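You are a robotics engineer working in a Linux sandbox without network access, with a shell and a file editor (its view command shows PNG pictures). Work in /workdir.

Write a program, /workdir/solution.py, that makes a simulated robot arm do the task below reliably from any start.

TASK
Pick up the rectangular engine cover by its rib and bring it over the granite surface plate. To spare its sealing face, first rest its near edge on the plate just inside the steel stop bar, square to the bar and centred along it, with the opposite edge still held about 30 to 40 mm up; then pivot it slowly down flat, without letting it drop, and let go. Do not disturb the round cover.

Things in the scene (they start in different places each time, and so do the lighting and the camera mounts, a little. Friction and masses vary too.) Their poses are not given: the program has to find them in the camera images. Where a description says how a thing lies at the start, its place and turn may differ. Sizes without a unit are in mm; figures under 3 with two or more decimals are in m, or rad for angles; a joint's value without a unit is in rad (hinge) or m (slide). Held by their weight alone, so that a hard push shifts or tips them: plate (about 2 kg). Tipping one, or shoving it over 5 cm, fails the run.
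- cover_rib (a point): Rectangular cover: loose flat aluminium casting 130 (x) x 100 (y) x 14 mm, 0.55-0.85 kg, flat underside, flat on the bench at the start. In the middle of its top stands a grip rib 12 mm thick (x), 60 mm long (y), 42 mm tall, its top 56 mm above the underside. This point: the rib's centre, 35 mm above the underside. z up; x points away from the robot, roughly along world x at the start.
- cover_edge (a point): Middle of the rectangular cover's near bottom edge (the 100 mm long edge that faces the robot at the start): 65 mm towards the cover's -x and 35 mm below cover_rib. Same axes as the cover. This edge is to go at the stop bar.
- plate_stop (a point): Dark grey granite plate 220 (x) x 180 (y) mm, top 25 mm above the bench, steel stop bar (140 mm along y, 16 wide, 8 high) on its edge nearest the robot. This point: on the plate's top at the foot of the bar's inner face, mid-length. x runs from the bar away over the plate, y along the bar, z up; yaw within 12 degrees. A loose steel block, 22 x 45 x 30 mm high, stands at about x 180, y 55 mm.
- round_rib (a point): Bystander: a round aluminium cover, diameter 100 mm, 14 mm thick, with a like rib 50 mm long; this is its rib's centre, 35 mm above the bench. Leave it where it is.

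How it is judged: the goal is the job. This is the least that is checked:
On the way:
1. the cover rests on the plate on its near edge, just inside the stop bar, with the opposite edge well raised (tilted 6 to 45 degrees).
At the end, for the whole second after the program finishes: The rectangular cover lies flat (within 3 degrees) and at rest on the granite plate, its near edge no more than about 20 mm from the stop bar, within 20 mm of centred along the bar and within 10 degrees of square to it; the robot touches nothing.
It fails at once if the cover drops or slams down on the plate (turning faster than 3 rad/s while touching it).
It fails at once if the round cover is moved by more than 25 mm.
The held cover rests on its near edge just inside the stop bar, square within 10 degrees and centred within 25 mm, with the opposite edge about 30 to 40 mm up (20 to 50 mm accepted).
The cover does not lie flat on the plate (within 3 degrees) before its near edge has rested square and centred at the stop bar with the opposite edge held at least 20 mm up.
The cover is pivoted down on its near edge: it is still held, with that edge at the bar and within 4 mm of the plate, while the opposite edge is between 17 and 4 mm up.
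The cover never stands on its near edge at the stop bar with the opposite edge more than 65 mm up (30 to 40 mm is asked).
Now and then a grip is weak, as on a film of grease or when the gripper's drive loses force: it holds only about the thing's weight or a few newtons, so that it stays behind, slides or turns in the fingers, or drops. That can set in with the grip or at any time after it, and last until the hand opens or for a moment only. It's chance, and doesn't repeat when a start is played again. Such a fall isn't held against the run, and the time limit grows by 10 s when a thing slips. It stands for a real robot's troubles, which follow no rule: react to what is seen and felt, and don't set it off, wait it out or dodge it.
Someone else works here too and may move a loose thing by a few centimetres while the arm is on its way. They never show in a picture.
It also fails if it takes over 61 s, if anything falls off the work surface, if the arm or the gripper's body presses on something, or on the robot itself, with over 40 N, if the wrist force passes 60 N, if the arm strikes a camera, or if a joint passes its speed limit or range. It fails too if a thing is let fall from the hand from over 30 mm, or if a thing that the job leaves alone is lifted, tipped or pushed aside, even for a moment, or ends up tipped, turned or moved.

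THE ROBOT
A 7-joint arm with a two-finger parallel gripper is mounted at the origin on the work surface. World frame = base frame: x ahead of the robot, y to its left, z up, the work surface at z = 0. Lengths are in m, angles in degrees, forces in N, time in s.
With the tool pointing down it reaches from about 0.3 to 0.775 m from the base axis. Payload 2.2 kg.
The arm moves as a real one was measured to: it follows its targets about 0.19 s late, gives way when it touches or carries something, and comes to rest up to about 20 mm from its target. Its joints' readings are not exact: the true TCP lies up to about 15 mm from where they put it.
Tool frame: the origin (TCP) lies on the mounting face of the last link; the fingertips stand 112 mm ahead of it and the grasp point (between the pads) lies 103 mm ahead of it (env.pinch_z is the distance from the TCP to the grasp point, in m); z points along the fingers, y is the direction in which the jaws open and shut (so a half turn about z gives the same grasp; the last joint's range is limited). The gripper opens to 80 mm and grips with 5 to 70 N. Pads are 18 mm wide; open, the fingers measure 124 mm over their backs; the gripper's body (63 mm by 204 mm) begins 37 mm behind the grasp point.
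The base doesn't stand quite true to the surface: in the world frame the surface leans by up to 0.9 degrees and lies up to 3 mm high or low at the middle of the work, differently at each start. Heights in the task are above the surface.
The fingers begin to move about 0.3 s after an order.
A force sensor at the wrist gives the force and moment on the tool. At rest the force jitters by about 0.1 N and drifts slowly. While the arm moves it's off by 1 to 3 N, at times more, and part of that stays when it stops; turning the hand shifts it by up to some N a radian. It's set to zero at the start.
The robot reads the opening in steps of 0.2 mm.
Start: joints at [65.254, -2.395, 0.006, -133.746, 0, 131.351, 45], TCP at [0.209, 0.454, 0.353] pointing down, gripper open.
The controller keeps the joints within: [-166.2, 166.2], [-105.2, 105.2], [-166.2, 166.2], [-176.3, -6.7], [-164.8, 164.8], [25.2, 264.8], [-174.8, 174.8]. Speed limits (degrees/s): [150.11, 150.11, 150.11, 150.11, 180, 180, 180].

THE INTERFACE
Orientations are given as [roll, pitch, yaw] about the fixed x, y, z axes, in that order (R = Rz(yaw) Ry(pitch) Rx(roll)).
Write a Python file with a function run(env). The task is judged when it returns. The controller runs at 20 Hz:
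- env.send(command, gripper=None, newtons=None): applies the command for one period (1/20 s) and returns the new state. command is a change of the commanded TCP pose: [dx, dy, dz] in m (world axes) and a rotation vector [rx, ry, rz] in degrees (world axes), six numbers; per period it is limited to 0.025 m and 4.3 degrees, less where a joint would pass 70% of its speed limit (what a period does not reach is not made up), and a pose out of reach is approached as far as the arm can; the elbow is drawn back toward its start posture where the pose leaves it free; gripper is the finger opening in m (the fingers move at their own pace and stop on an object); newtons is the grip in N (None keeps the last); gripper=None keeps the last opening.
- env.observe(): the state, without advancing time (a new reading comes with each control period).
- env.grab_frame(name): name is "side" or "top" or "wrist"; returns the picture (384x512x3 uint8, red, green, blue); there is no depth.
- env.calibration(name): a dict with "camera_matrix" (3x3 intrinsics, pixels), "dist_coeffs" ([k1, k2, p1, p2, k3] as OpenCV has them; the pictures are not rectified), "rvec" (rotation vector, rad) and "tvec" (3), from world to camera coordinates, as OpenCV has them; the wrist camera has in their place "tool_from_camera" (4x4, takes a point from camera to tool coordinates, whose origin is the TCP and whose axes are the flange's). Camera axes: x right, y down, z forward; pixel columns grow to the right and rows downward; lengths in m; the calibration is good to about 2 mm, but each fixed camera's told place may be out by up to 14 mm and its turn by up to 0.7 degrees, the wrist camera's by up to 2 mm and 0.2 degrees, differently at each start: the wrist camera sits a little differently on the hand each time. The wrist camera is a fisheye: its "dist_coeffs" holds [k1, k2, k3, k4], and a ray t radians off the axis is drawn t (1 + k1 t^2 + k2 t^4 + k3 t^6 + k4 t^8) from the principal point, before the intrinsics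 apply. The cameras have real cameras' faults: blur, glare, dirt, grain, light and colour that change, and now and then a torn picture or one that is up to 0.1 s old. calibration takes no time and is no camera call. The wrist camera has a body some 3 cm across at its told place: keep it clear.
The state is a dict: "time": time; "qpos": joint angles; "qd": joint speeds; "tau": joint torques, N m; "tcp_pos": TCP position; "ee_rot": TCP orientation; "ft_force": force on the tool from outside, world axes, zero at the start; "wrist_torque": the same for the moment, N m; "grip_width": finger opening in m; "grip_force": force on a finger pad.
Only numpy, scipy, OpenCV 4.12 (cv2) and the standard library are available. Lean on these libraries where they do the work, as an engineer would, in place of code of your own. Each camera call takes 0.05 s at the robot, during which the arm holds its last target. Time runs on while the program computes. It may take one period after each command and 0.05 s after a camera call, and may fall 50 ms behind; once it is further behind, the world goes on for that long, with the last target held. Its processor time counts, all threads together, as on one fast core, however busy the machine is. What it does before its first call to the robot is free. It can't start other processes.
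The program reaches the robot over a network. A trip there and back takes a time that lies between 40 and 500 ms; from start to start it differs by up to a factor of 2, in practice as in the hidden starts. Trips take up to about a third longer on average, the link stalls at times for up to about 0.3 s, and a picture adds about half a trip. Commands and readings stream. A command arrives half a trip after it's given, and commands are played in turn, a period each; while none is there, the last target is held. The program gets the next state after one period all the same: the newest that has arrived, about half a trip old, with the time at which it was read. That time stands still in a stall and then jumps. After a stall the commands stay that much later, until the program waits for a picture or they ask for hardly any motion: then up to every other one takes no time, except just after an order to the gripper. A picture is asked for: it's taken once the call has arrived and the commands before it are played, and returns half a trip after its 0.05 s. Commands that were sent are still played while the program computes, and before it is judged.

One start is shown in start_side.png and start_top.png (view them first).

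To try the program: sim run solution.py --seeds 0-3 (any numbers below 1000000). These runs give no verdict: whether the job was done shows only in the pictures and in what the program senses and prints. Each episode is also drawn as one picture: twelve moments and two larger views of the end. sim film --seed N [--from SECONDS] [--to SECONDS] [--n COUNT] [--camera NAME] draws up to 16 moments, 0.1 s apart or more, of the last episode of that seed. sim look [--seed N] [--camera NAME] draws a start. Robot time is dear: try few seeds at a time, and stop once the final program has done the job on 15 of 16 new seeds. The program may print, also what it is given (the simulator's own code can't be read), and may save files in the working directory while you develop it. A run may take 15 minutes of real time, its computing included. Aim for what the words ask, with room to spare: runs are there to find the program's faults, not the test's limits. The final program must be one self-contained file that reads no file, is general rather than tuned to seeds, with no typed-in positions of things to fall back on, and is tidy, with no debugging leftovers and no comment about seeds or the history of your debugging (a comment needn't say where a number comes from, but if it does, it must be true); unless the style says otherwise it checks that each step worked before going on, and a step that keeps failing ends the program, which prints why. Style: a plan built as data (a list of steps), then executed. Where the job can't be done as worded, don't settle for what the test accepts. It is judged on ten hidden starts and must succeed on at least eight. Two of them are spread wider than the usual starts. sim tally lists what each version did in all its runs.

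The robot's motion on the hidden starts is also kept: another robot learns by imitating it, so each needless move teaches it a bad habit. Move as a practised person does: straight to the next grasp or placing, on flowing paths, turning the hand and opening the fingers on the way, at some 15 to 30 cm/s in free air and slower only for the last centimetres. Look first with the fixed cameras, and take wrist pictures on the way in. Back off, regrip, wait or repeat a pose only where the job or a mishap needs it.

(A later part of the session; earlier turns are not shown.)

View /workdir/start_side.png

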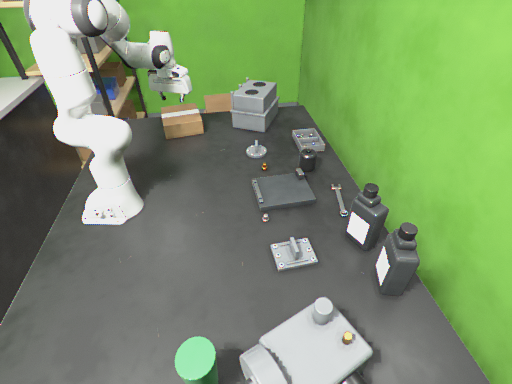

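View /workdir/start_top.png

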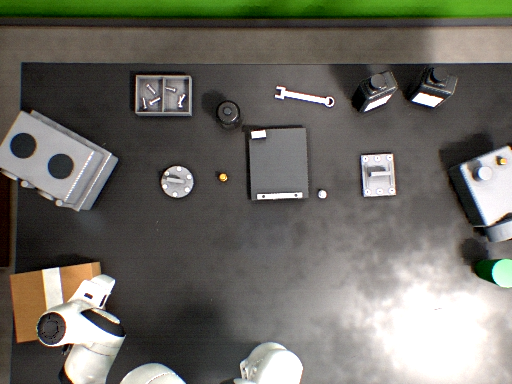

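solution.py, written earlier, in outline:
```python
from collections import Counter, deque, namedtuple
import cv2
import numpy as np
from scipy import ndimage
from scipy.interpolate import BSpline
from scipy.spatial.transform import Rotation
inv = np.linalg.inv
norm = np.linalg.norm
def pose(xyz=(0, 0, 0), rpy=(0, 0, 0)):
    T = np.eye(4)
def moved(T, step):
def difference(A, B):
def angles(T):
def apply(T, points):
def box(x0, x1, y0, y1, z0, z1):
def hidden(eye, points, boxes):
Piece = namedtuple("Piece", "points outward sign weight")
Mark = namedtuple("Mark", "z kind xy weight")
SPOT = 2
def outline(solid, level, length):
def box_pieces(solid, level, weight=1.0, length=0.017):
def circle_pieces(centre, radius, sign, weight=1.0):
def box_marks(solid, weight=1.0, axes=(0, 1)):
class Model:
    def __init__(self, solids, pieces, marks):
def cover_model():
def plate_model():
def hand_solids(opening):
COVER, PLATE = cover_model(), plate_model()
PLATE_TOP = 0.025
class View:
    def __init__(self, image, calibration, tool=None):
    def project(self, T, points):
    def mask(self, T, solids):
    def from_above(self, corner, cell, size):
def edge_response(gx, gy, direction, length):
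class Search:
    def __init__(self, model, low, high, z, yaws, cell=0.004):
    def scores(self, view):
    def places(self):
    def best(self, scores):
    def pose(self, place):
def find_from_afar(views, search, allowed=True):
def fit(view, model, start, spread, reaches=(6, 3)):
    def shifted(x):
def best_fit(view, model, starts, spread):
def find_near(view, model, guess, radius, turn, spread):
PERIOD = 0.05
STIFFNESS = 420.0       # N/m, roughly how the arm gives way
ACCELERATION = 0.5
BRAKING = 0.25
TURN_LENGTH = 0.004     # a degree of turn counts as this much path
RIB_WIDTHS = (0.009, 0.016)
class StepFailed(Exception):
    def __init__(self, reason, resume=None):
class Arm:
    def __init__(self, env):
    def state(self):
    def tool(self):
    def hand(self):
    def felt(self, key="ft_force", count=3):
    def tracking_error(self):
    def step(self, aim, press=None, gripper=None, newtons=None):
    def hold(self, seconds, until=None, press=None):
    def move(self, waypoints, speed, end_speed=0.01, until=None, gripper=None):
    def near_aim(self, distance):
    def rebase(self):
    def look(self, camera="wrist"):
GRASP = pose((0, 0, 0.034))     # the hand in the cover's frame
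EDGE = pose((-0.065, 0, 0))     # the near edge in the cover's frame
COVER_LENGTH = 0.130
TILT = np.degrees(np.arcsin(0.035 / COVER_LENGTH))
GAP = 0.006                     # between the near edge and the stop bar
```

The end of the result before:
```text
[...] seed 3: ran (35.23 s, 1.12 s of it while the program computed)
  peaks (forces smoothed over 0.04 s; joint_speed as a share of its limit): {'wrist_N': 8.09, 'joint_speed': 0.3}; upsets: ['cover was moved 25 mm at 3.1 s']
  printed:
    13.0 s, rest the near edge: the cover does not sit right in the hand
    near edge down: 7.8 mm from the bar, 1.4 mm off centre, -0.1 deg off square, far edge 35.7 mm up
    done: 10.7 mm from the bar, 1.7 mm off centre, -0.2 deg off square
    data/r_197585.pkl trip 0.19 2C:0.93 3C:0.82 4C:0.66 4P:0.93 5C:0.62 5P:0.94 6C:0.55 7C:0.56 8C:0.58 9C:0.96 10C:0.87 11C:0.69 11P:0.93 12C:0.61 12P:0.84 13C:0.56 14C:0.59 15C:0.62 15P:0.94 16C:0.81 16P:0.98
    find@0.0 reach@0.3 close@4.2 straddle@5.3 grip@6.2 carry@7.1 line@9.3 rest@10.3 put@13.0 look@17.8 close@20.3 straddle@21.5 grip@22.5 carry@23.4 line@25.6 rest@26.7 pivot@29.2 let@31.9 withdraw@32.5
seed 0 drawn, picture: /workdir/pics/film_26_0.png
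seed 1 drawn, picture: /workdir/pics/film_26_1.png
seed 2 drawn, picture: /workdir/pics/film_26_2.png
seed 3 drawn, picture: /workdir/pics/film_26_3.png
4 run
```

```bash
cd /workdir; python3 show.py 197585 | head -12; cp m.png m2.png;  python3 show.py 170765 | head -14
```

View /workdir/m.png

View /workdir/m2.png

```text
2 reach over C 0.93 [ 557.2 -244.8   -5.4] [ 0.1 -0.5 -1.6] inhand [  -8.6   26.3 -154.0] [ 1.3 -0.2  2.4]
3 close in o C 0.82 [ 553.3 -234.3   -0.6] [-0.3 -0.9 -1.7] inhand [ -5.5   9.0 -72.5] [-0.8 -1.0 -0.1]
4 carry it o C 0.66 [635.7   8.3 113.9] [  0.4 -14.3  -8.8] inhand [ -0.6  -1.0 -26.7] [ 0.3 -0.1  0.1]
4 carry it o P 0.93 [550.2  34.6  27.2] [-0.3 -0.3 -7.5]
5 line up wi C 0.62 [622.5  26.8  69.2] [ -0.4 -15.4  -7.3] inhand [ -0.6  -0.7 -26.7] [ 0.4 -0.0  0.2]
5 line up wi P 0.94 [547.7  28.9  25.5] [-0.1 -0.7 -7.2]
6 rest the n C 0.55 [617.8  23.4  47.4] [ -1.6 -16.6  -7.1] inhand [ -1.0   0.1 -26.0] [-1.1  0.2  0.5]
7 rest the n C 0.56 [617.8  23.4  47.4] [ -1.7 -16.6  -7.2] inhand [ -1.0   0.1 -26.0] [-1.1  0.2  0.4]
8 rest the n C 0.58 [617.8  23.4  47.5] [ -1.7 -16.5  -7.0] inhand [ -0.9   0.1 -25.9] [-1.1  0.2  0.6]
9 look for t C 0.96 [ 552.6 -239.5    5.2] [ 0.3 -0.8 -1.9] inhand [  -1.3   20.6 -165.9] [ 0.7 -0.6 -0.2]
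10 close in o C 0.87 [ 555.7 -236.2   -0.7] [-0.8 -1.0 -2.0] inhand [  6.5   3.9 -94.3] [-1.5 -1.0 -1.0]
11 carry it o C 0.69 [638.6  14.3 115.2] [ -0.1 -14.4  -6.5] inhand [ -0.7  -0.4 -30.2] [0.8 0.0 0.2]
2 reach over C 0.57 [644.9 111.5   2.3] [ -0.0   0.1 -19.5] inhand [  10.8    7.8 -147.3] [0.8 0.5 1.1]
3 reach over C 0.61 [643.1 115.6   8.5] [  0.0  -0.1 -19.4] inhand [   5.4    9.4 -131.5] [1.1 0.0 1.1]
4 close in o C 0.60 [643.0 115.6   4.5] [ -0.5  -0.1 -19.5] inhand [  2.1   2.6 -83.5] [-0.1 -0.4  0.2]
5 close in o C 0.62 [643.0 115.2  11.1] [ -0.2  -0.2 -19.5] inhand [  0.5   1.1 -74.5] [ 0.0 -0.5  0.2]
6 carry it o C 0.53 [ 574.1 -322.6  105.4] [  0.4 -13.9   5.2] inhand [  0.0  -1.7 -31.9] [-0.2 -0.0  0.2]
7 carry it o C 0.56 [ 576.3 -324.5  101.1] [  0.3 -14.1   5.5] inhand [  0.0  -1.7 -32.0] [-0.3 -0.0  0.1]
8 carry it o C 0.55 [ 577.8 -323.6  102.0] [  0.4 -14.3   5.7] inhand [  0.0  -1.6 -32.0] [-0.2 -0.1  0.2]
9 look for t C 0.61 [641.2 110.7  10.3] [  0.5  -0.9 -19.6] inhand [  -7.3   19.3 -162.6] [ 0.9 -0.2  1.5]
10 close in o C 0.52 [645.5 116.2   3.1] [ -0.3  -0.5 -19.8] inhand [  9.0  12.6 -93.0] [-0.2 -0.2 -0.7]
11 close in o C 0.57 [646.0 115.6  11.0] [  0.2  -0.4 -19.7] inhand [  9.0  11.5 -83.7] [ 0.2  0.0 -0.6]
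12 close in o C 0.64 [645.5 115.5  10.6] [  0.2  -0.4 -19.9] inhand [  7.8  10.8 -84.8] [ 0.2  0.2 -0.8]
13 carry it o C 0.67 [ 573.2 -315.3  110.0] [  0.4 -14.0   4.5] inhand [  0.0  -0.9 -34.3] [-0.6  0.1  0.3]
13 carry it o P 0.97 [ 489.5 -349.7   32.0] [ 0.2 -0.4  5.9]
14 line up wi C 0.55 [ 560.3 -341.7   76.3] [  0.4 -15.5   5.4] inhand [ -0.2  -0.9 -34.3] [-0.8  0.1  0.3]
```

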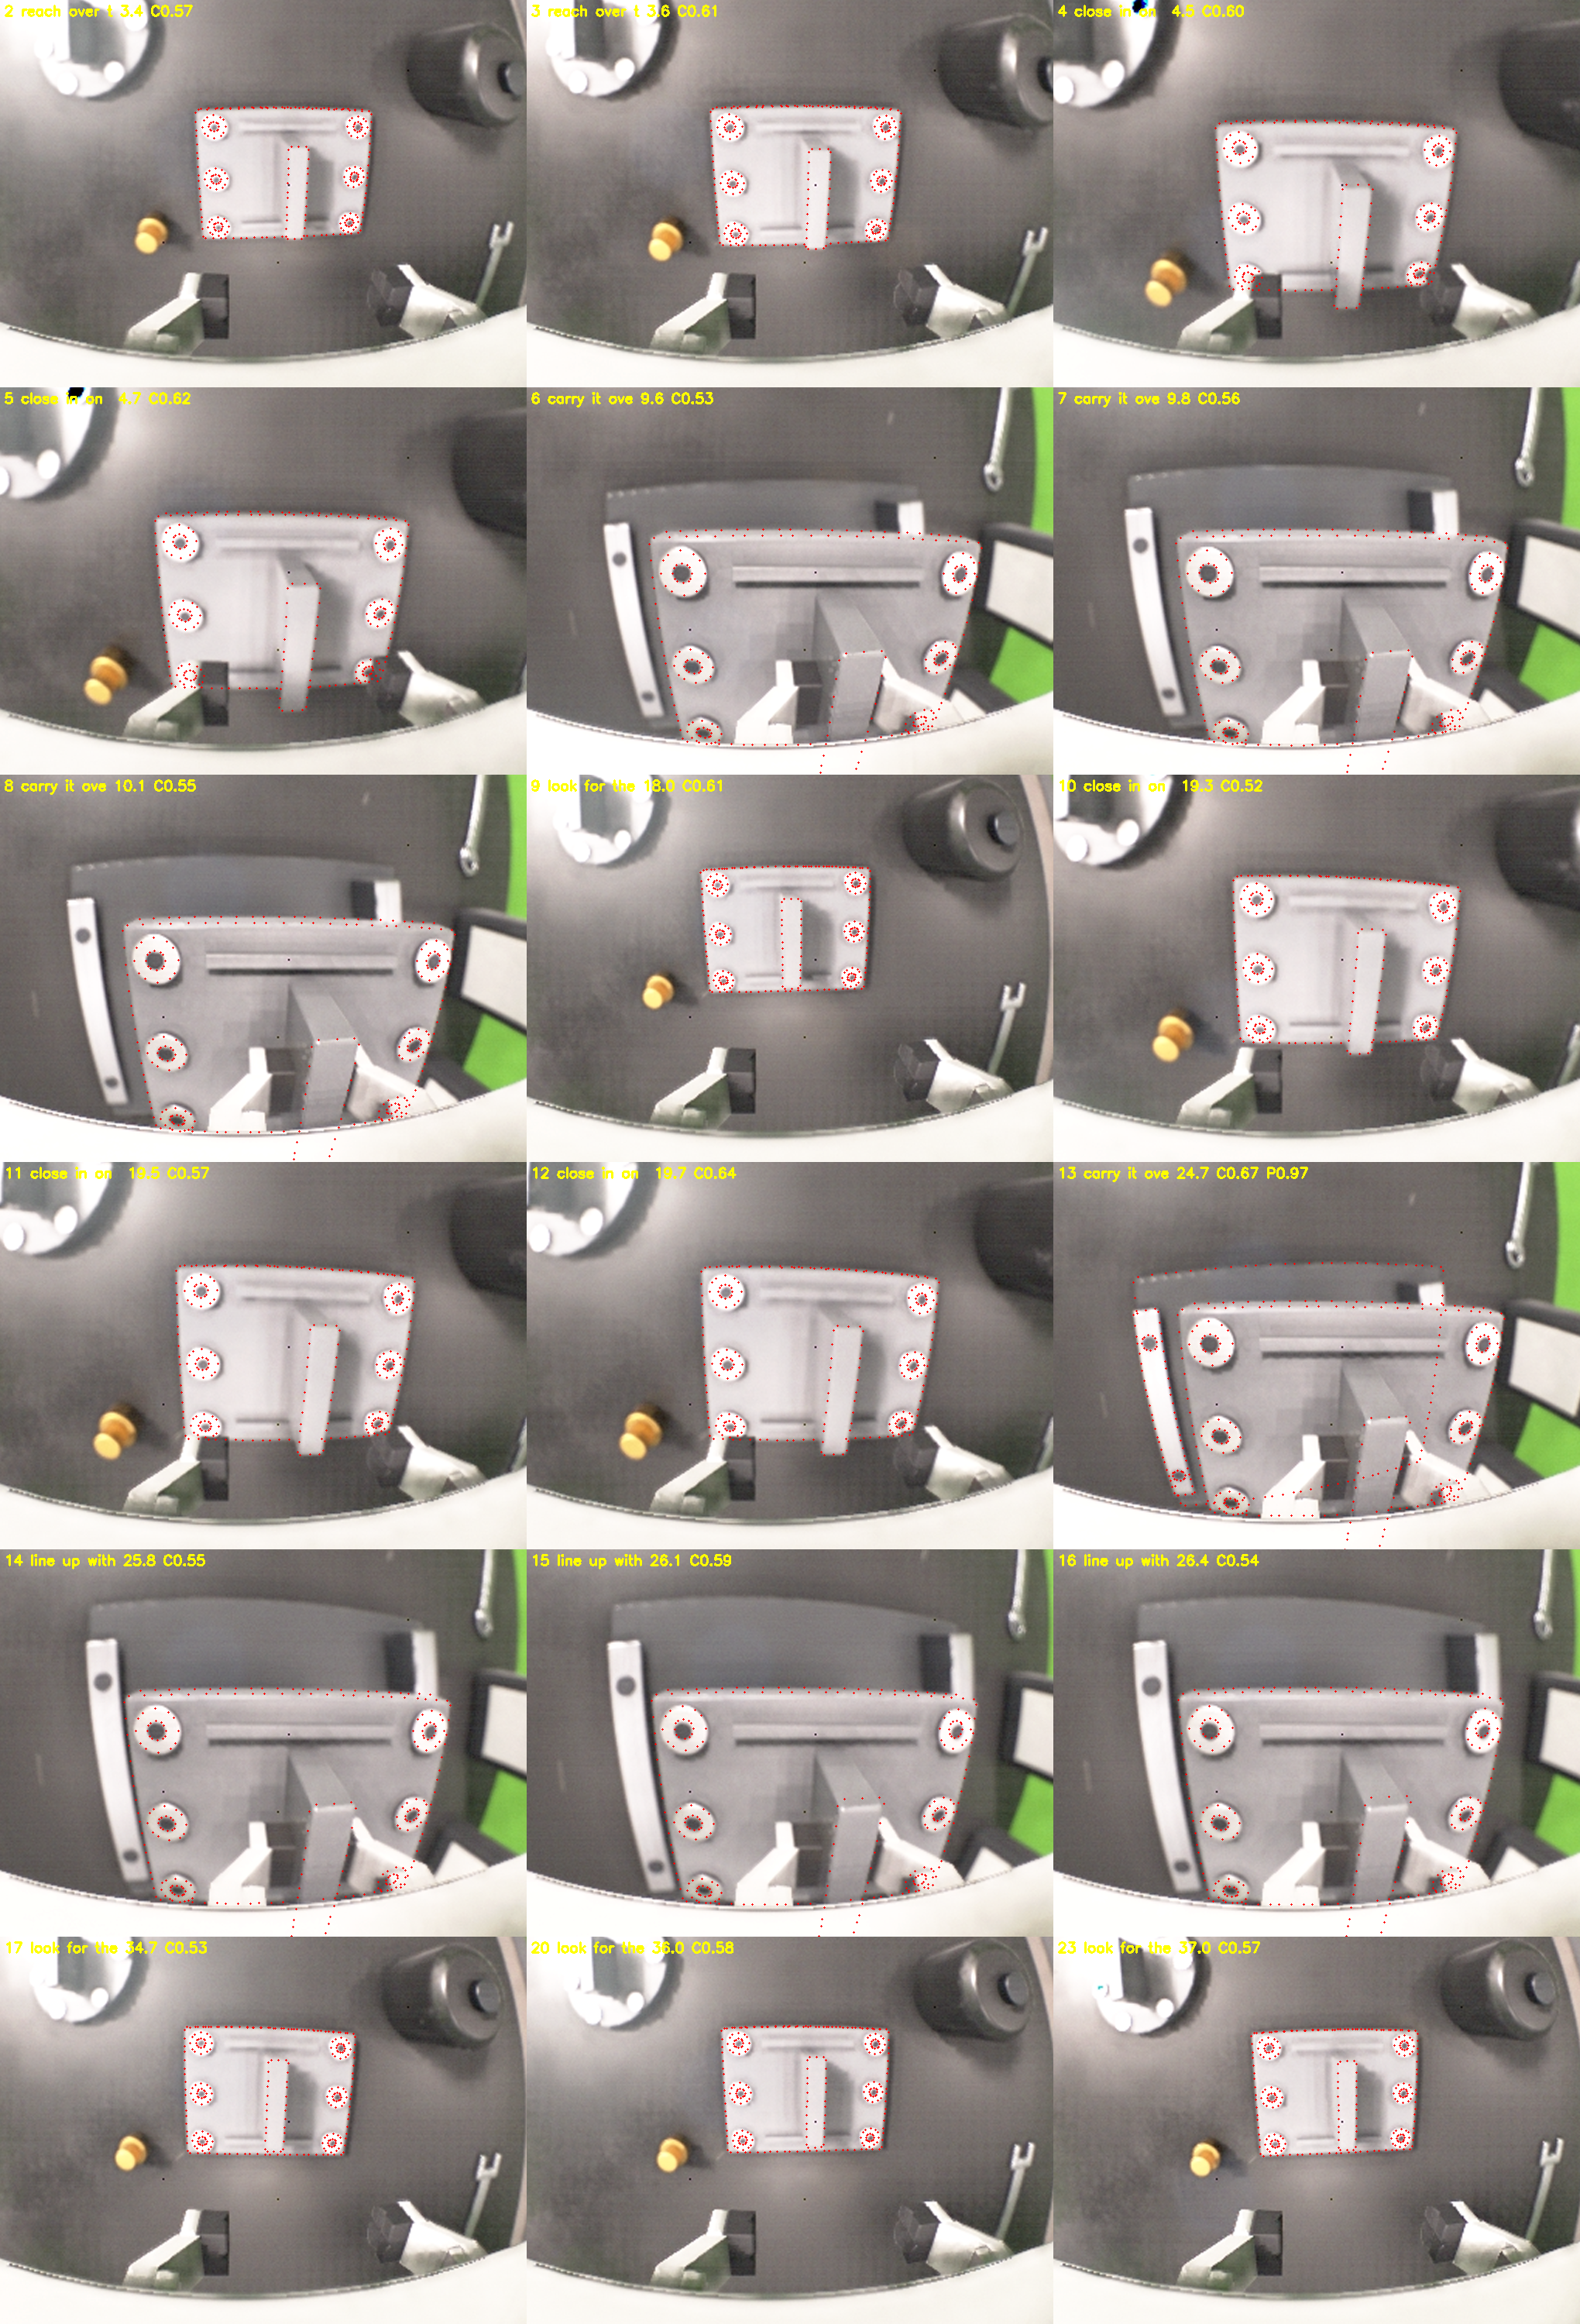

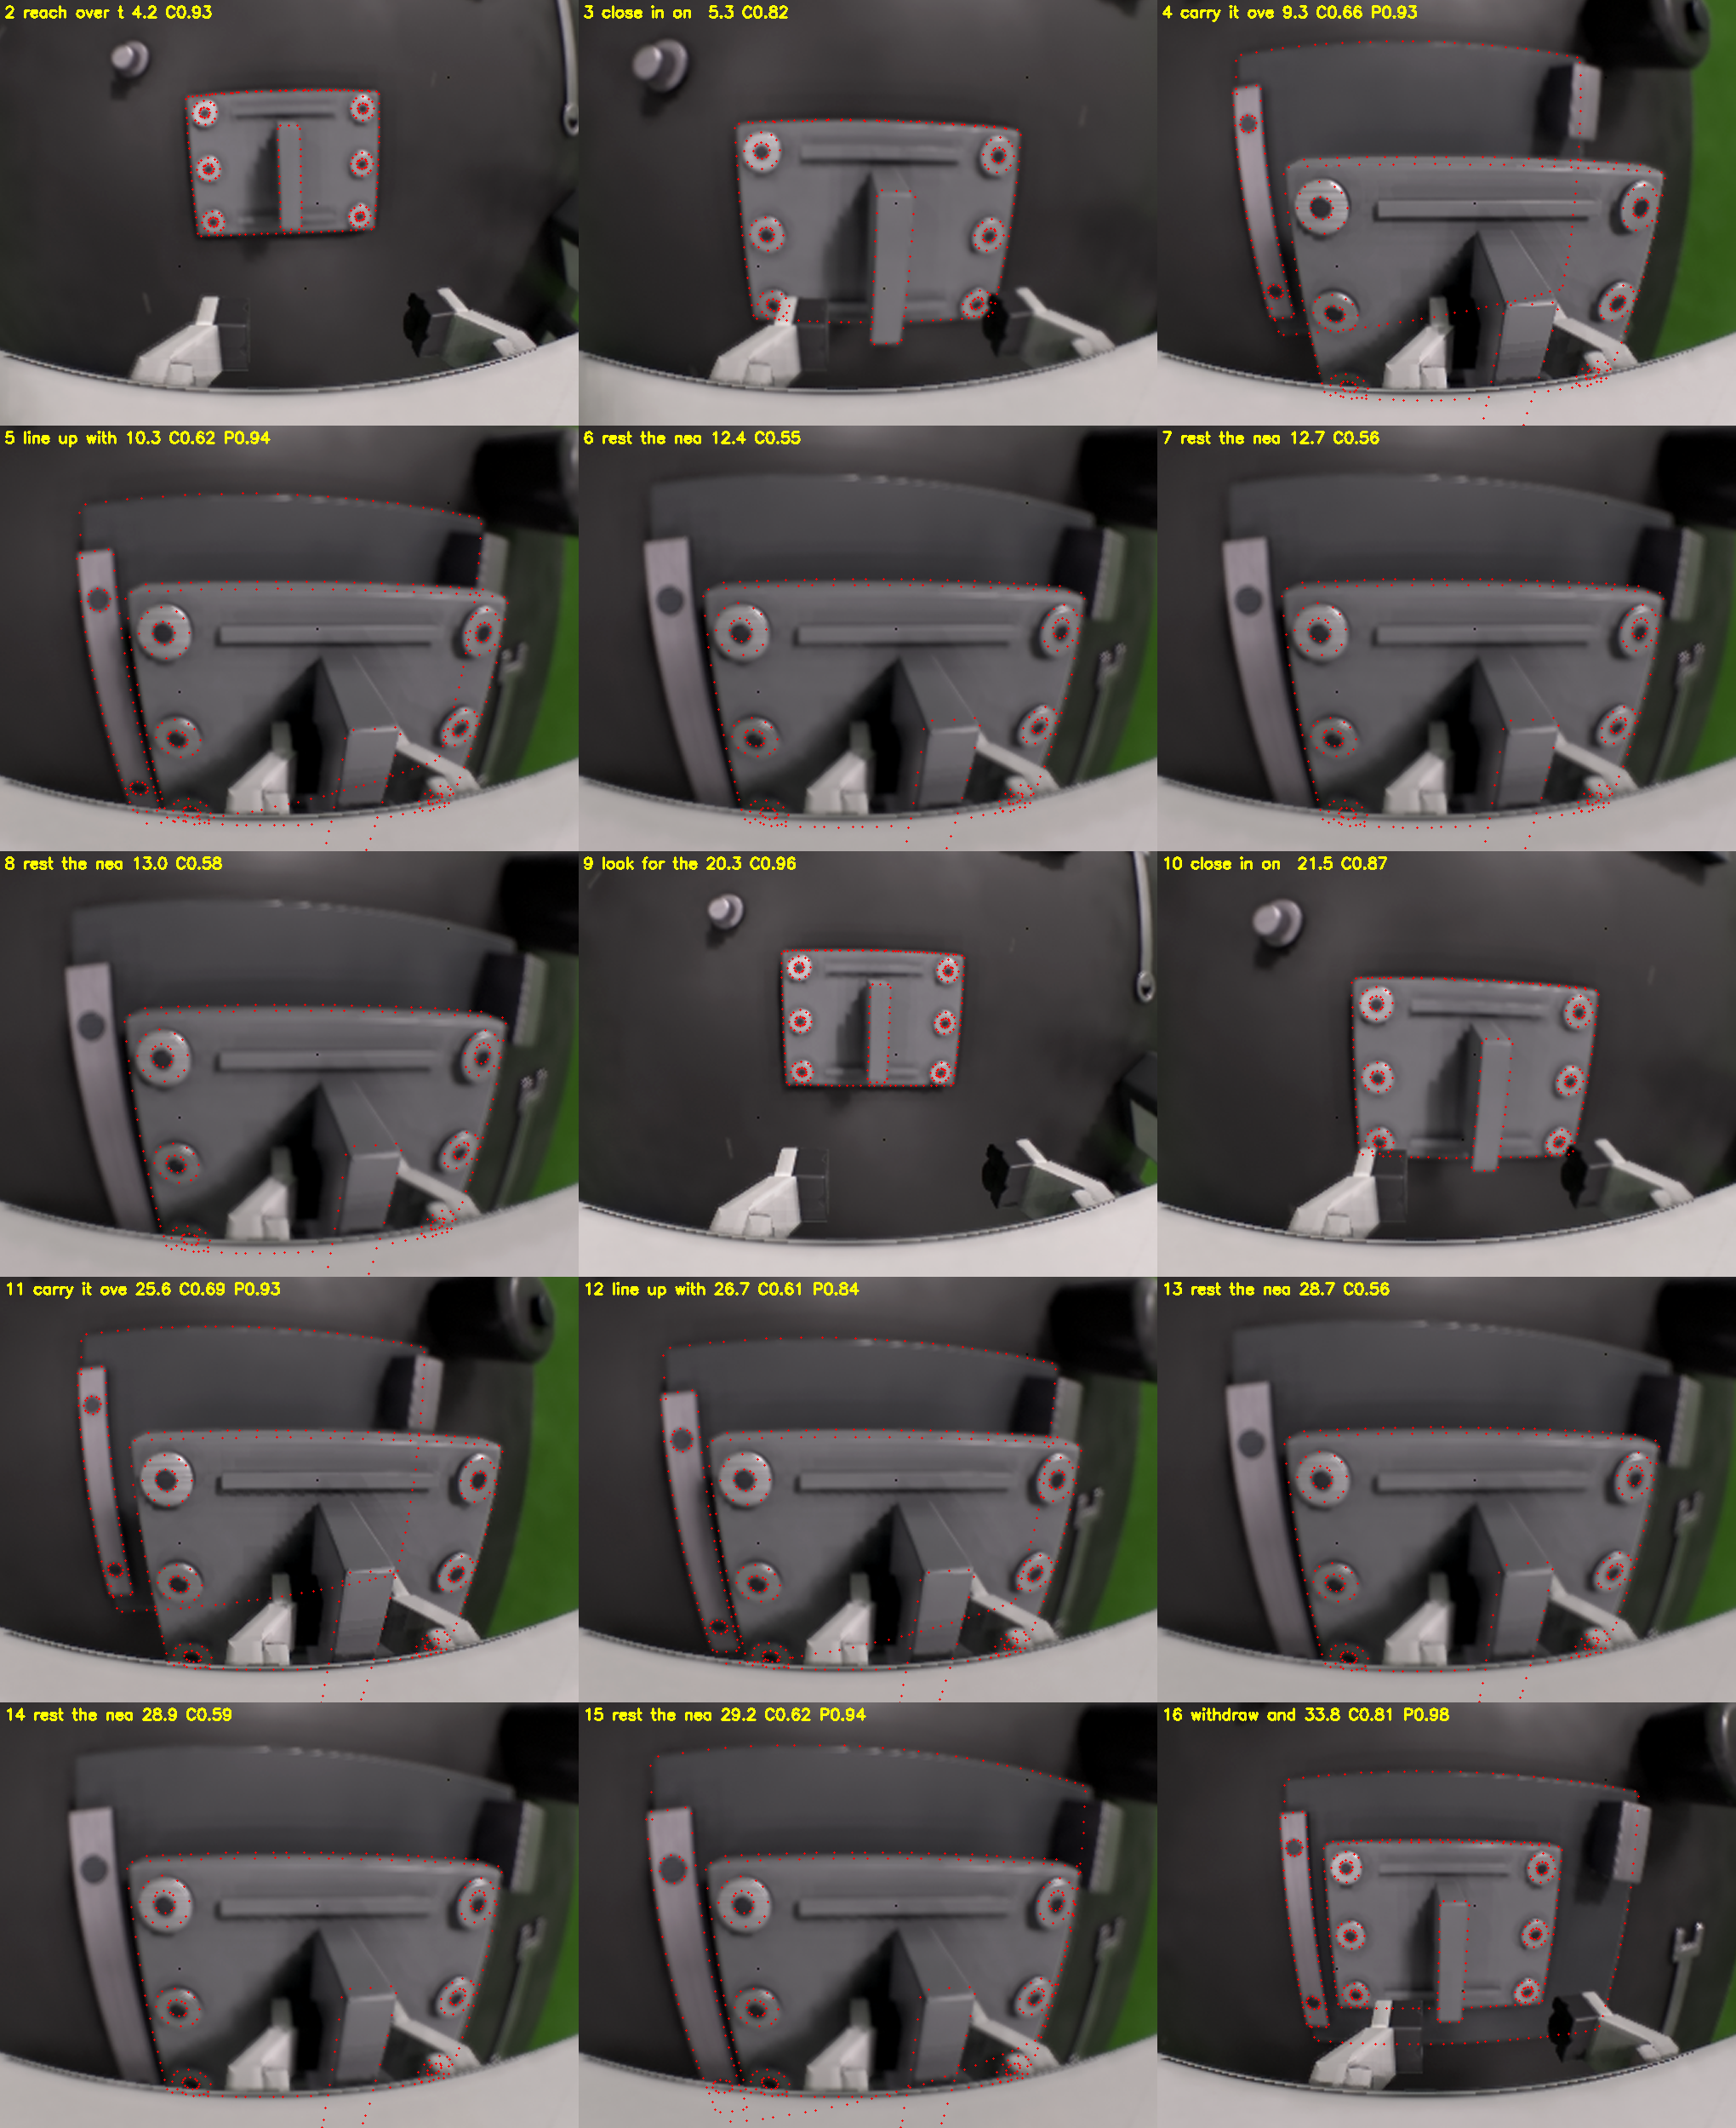

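```bash
cd /workdir; cat > t_model.py <<'E'
from solution import *
import pickle,glob
from scipy.optimize import minimize
np.set_printoptions(precision=2,suppress=True,linewidth=200)
items=[]
for f in glob.glob('data/r_*'):
    d=pickle.load(open(f,'rb'));seen={}
    for i,(n,im,a,b,_,name) in enumerate(d['pics']):
        fs=[x for x in d['fits'] if x[:2]==(i,'C')]
        if not fs or seen.get(name,0)>=1:continue
        seen[name]=seen.get(name,0)+1
        x=max(fs,key=lambda x:x[4]);v=View(im,d['cal'][n],x[5]);v.mask(x[5],hand_solids(b['grip_width']))
        items.append((v,x[3],im,name))
print(len(items))
# rectified close-ups at several heights
r=[]
for k in [j for j,t in enumerate(items) if t[3].startswith('carry')][:3]+[j for j,t in enumerate(items) if t[3].startswith('close')][:3]:
    v,T,im,_=items[k]
    X,Y=np.meshgrid(np.arange(-75,75,.2),np.arange(-60,60,.2));P=np.dstack([X,Y,X*0+18])/1e3
    g=cv2.remap(im,v.project(T,P).astype('f4'),None,cv2.INTER_CUBIC)[...,::-1].copy();g=cv2.normalize(g,None,0,255,cv2.NORM_MINMAX)
    for x in range(-70,71,10):
        for y in range(-50,51,10):cv2.circle(g,((x+75)*5,(y+60)*5),1,(0,0,255),-1)
    r.append(g)
cv2.imwrite('m.png',np.vstack([np.hstack(r[:3]),np.hstack(r[3:])]))
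def strength(v,T,pieces):
    pts=np.array([p.points for p in pieces]);out=np.array([p.outward for p in pieces]);px=v.project(T,pts)
    ok=cv2.remap(v.clear,px.astype('f4'),None,0).min(1)>0
    ok&=~hidden(inv(v.extrinsic@T)[:3,3],pts[:,3],[s+[[.0004],[-.0004]] for s in COVER.solids])
    if not ok.any():return 0
    n=v.project(T,pts+.0005*out)-px;n/=norm(n,axis=2,keepdims=True)
    s=lambda q:ndimage.map_coordinates(v.lin,[q[...,1],q[...,0]],order=1).mean(1)
    g=(s(px+.6*n)-s(px-.6*n))/(s(px)*0+v.lin[200:280,200:350].mean());sg=np.array([p.sign for p in pieces])
    return np.where(sg==0,abs(g),g*sg)[ok].mean()
for v,*_ in items: v.lin=cv2.GaussianBlur(np.exp(v.gray)-20,(0,0),.7)
def circ(p,sign):
    return [q for x in(-1,1) for y in(-1,0,1) for q in circle_pieces((x*p[0]/1e3,y*p[1]/1e3,p[2]/1e3),p[3]/1e3,sign)]
for p0,sg in(([52,38,18,3.5],1),([52,38,18,8],-1)):
    o=minimize(lambda p:-np.mean([strength(v,T,circ(p,sg)) for v,T,*_ in items]),p0,method='Nelder-Mead',options=dict(xatol=.05,fatol=1e-4));print(o.x,o.fun)
def fins(p):
    return [q for y in(-1,1) for q in box_pieces(box(-p[0],p[0],y*p[1]-p[3],y*p[1]+p[3],14,p[2]),1)]
for p0 in([35,37,18,2],[35,36,20,2],[35,38,17,2]):
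    o=minimize(lambda p:-np.mean([strength(v,T,fins(p)) for v,T,*_ in items]),p0,method='Nelder-Mead',options=dict(xatol=.05,fatol=1e-4));print(o.x,o.fun)
E
python3 t_model.py
```

View /workdir/m.png

```text
24
[51.89 37.85 18.7   3.05] -0.36109575726640203
[52.05 38.03 17.85  8.53] -0.27343891408739274
[34.61 37.61 18.05  2.45] -0.10692673837842037
[34.6  37.61 18.02  2.46] -0.106922238419834
[34.62 37.57 17.93  2.46] -0.10686074296078378
```

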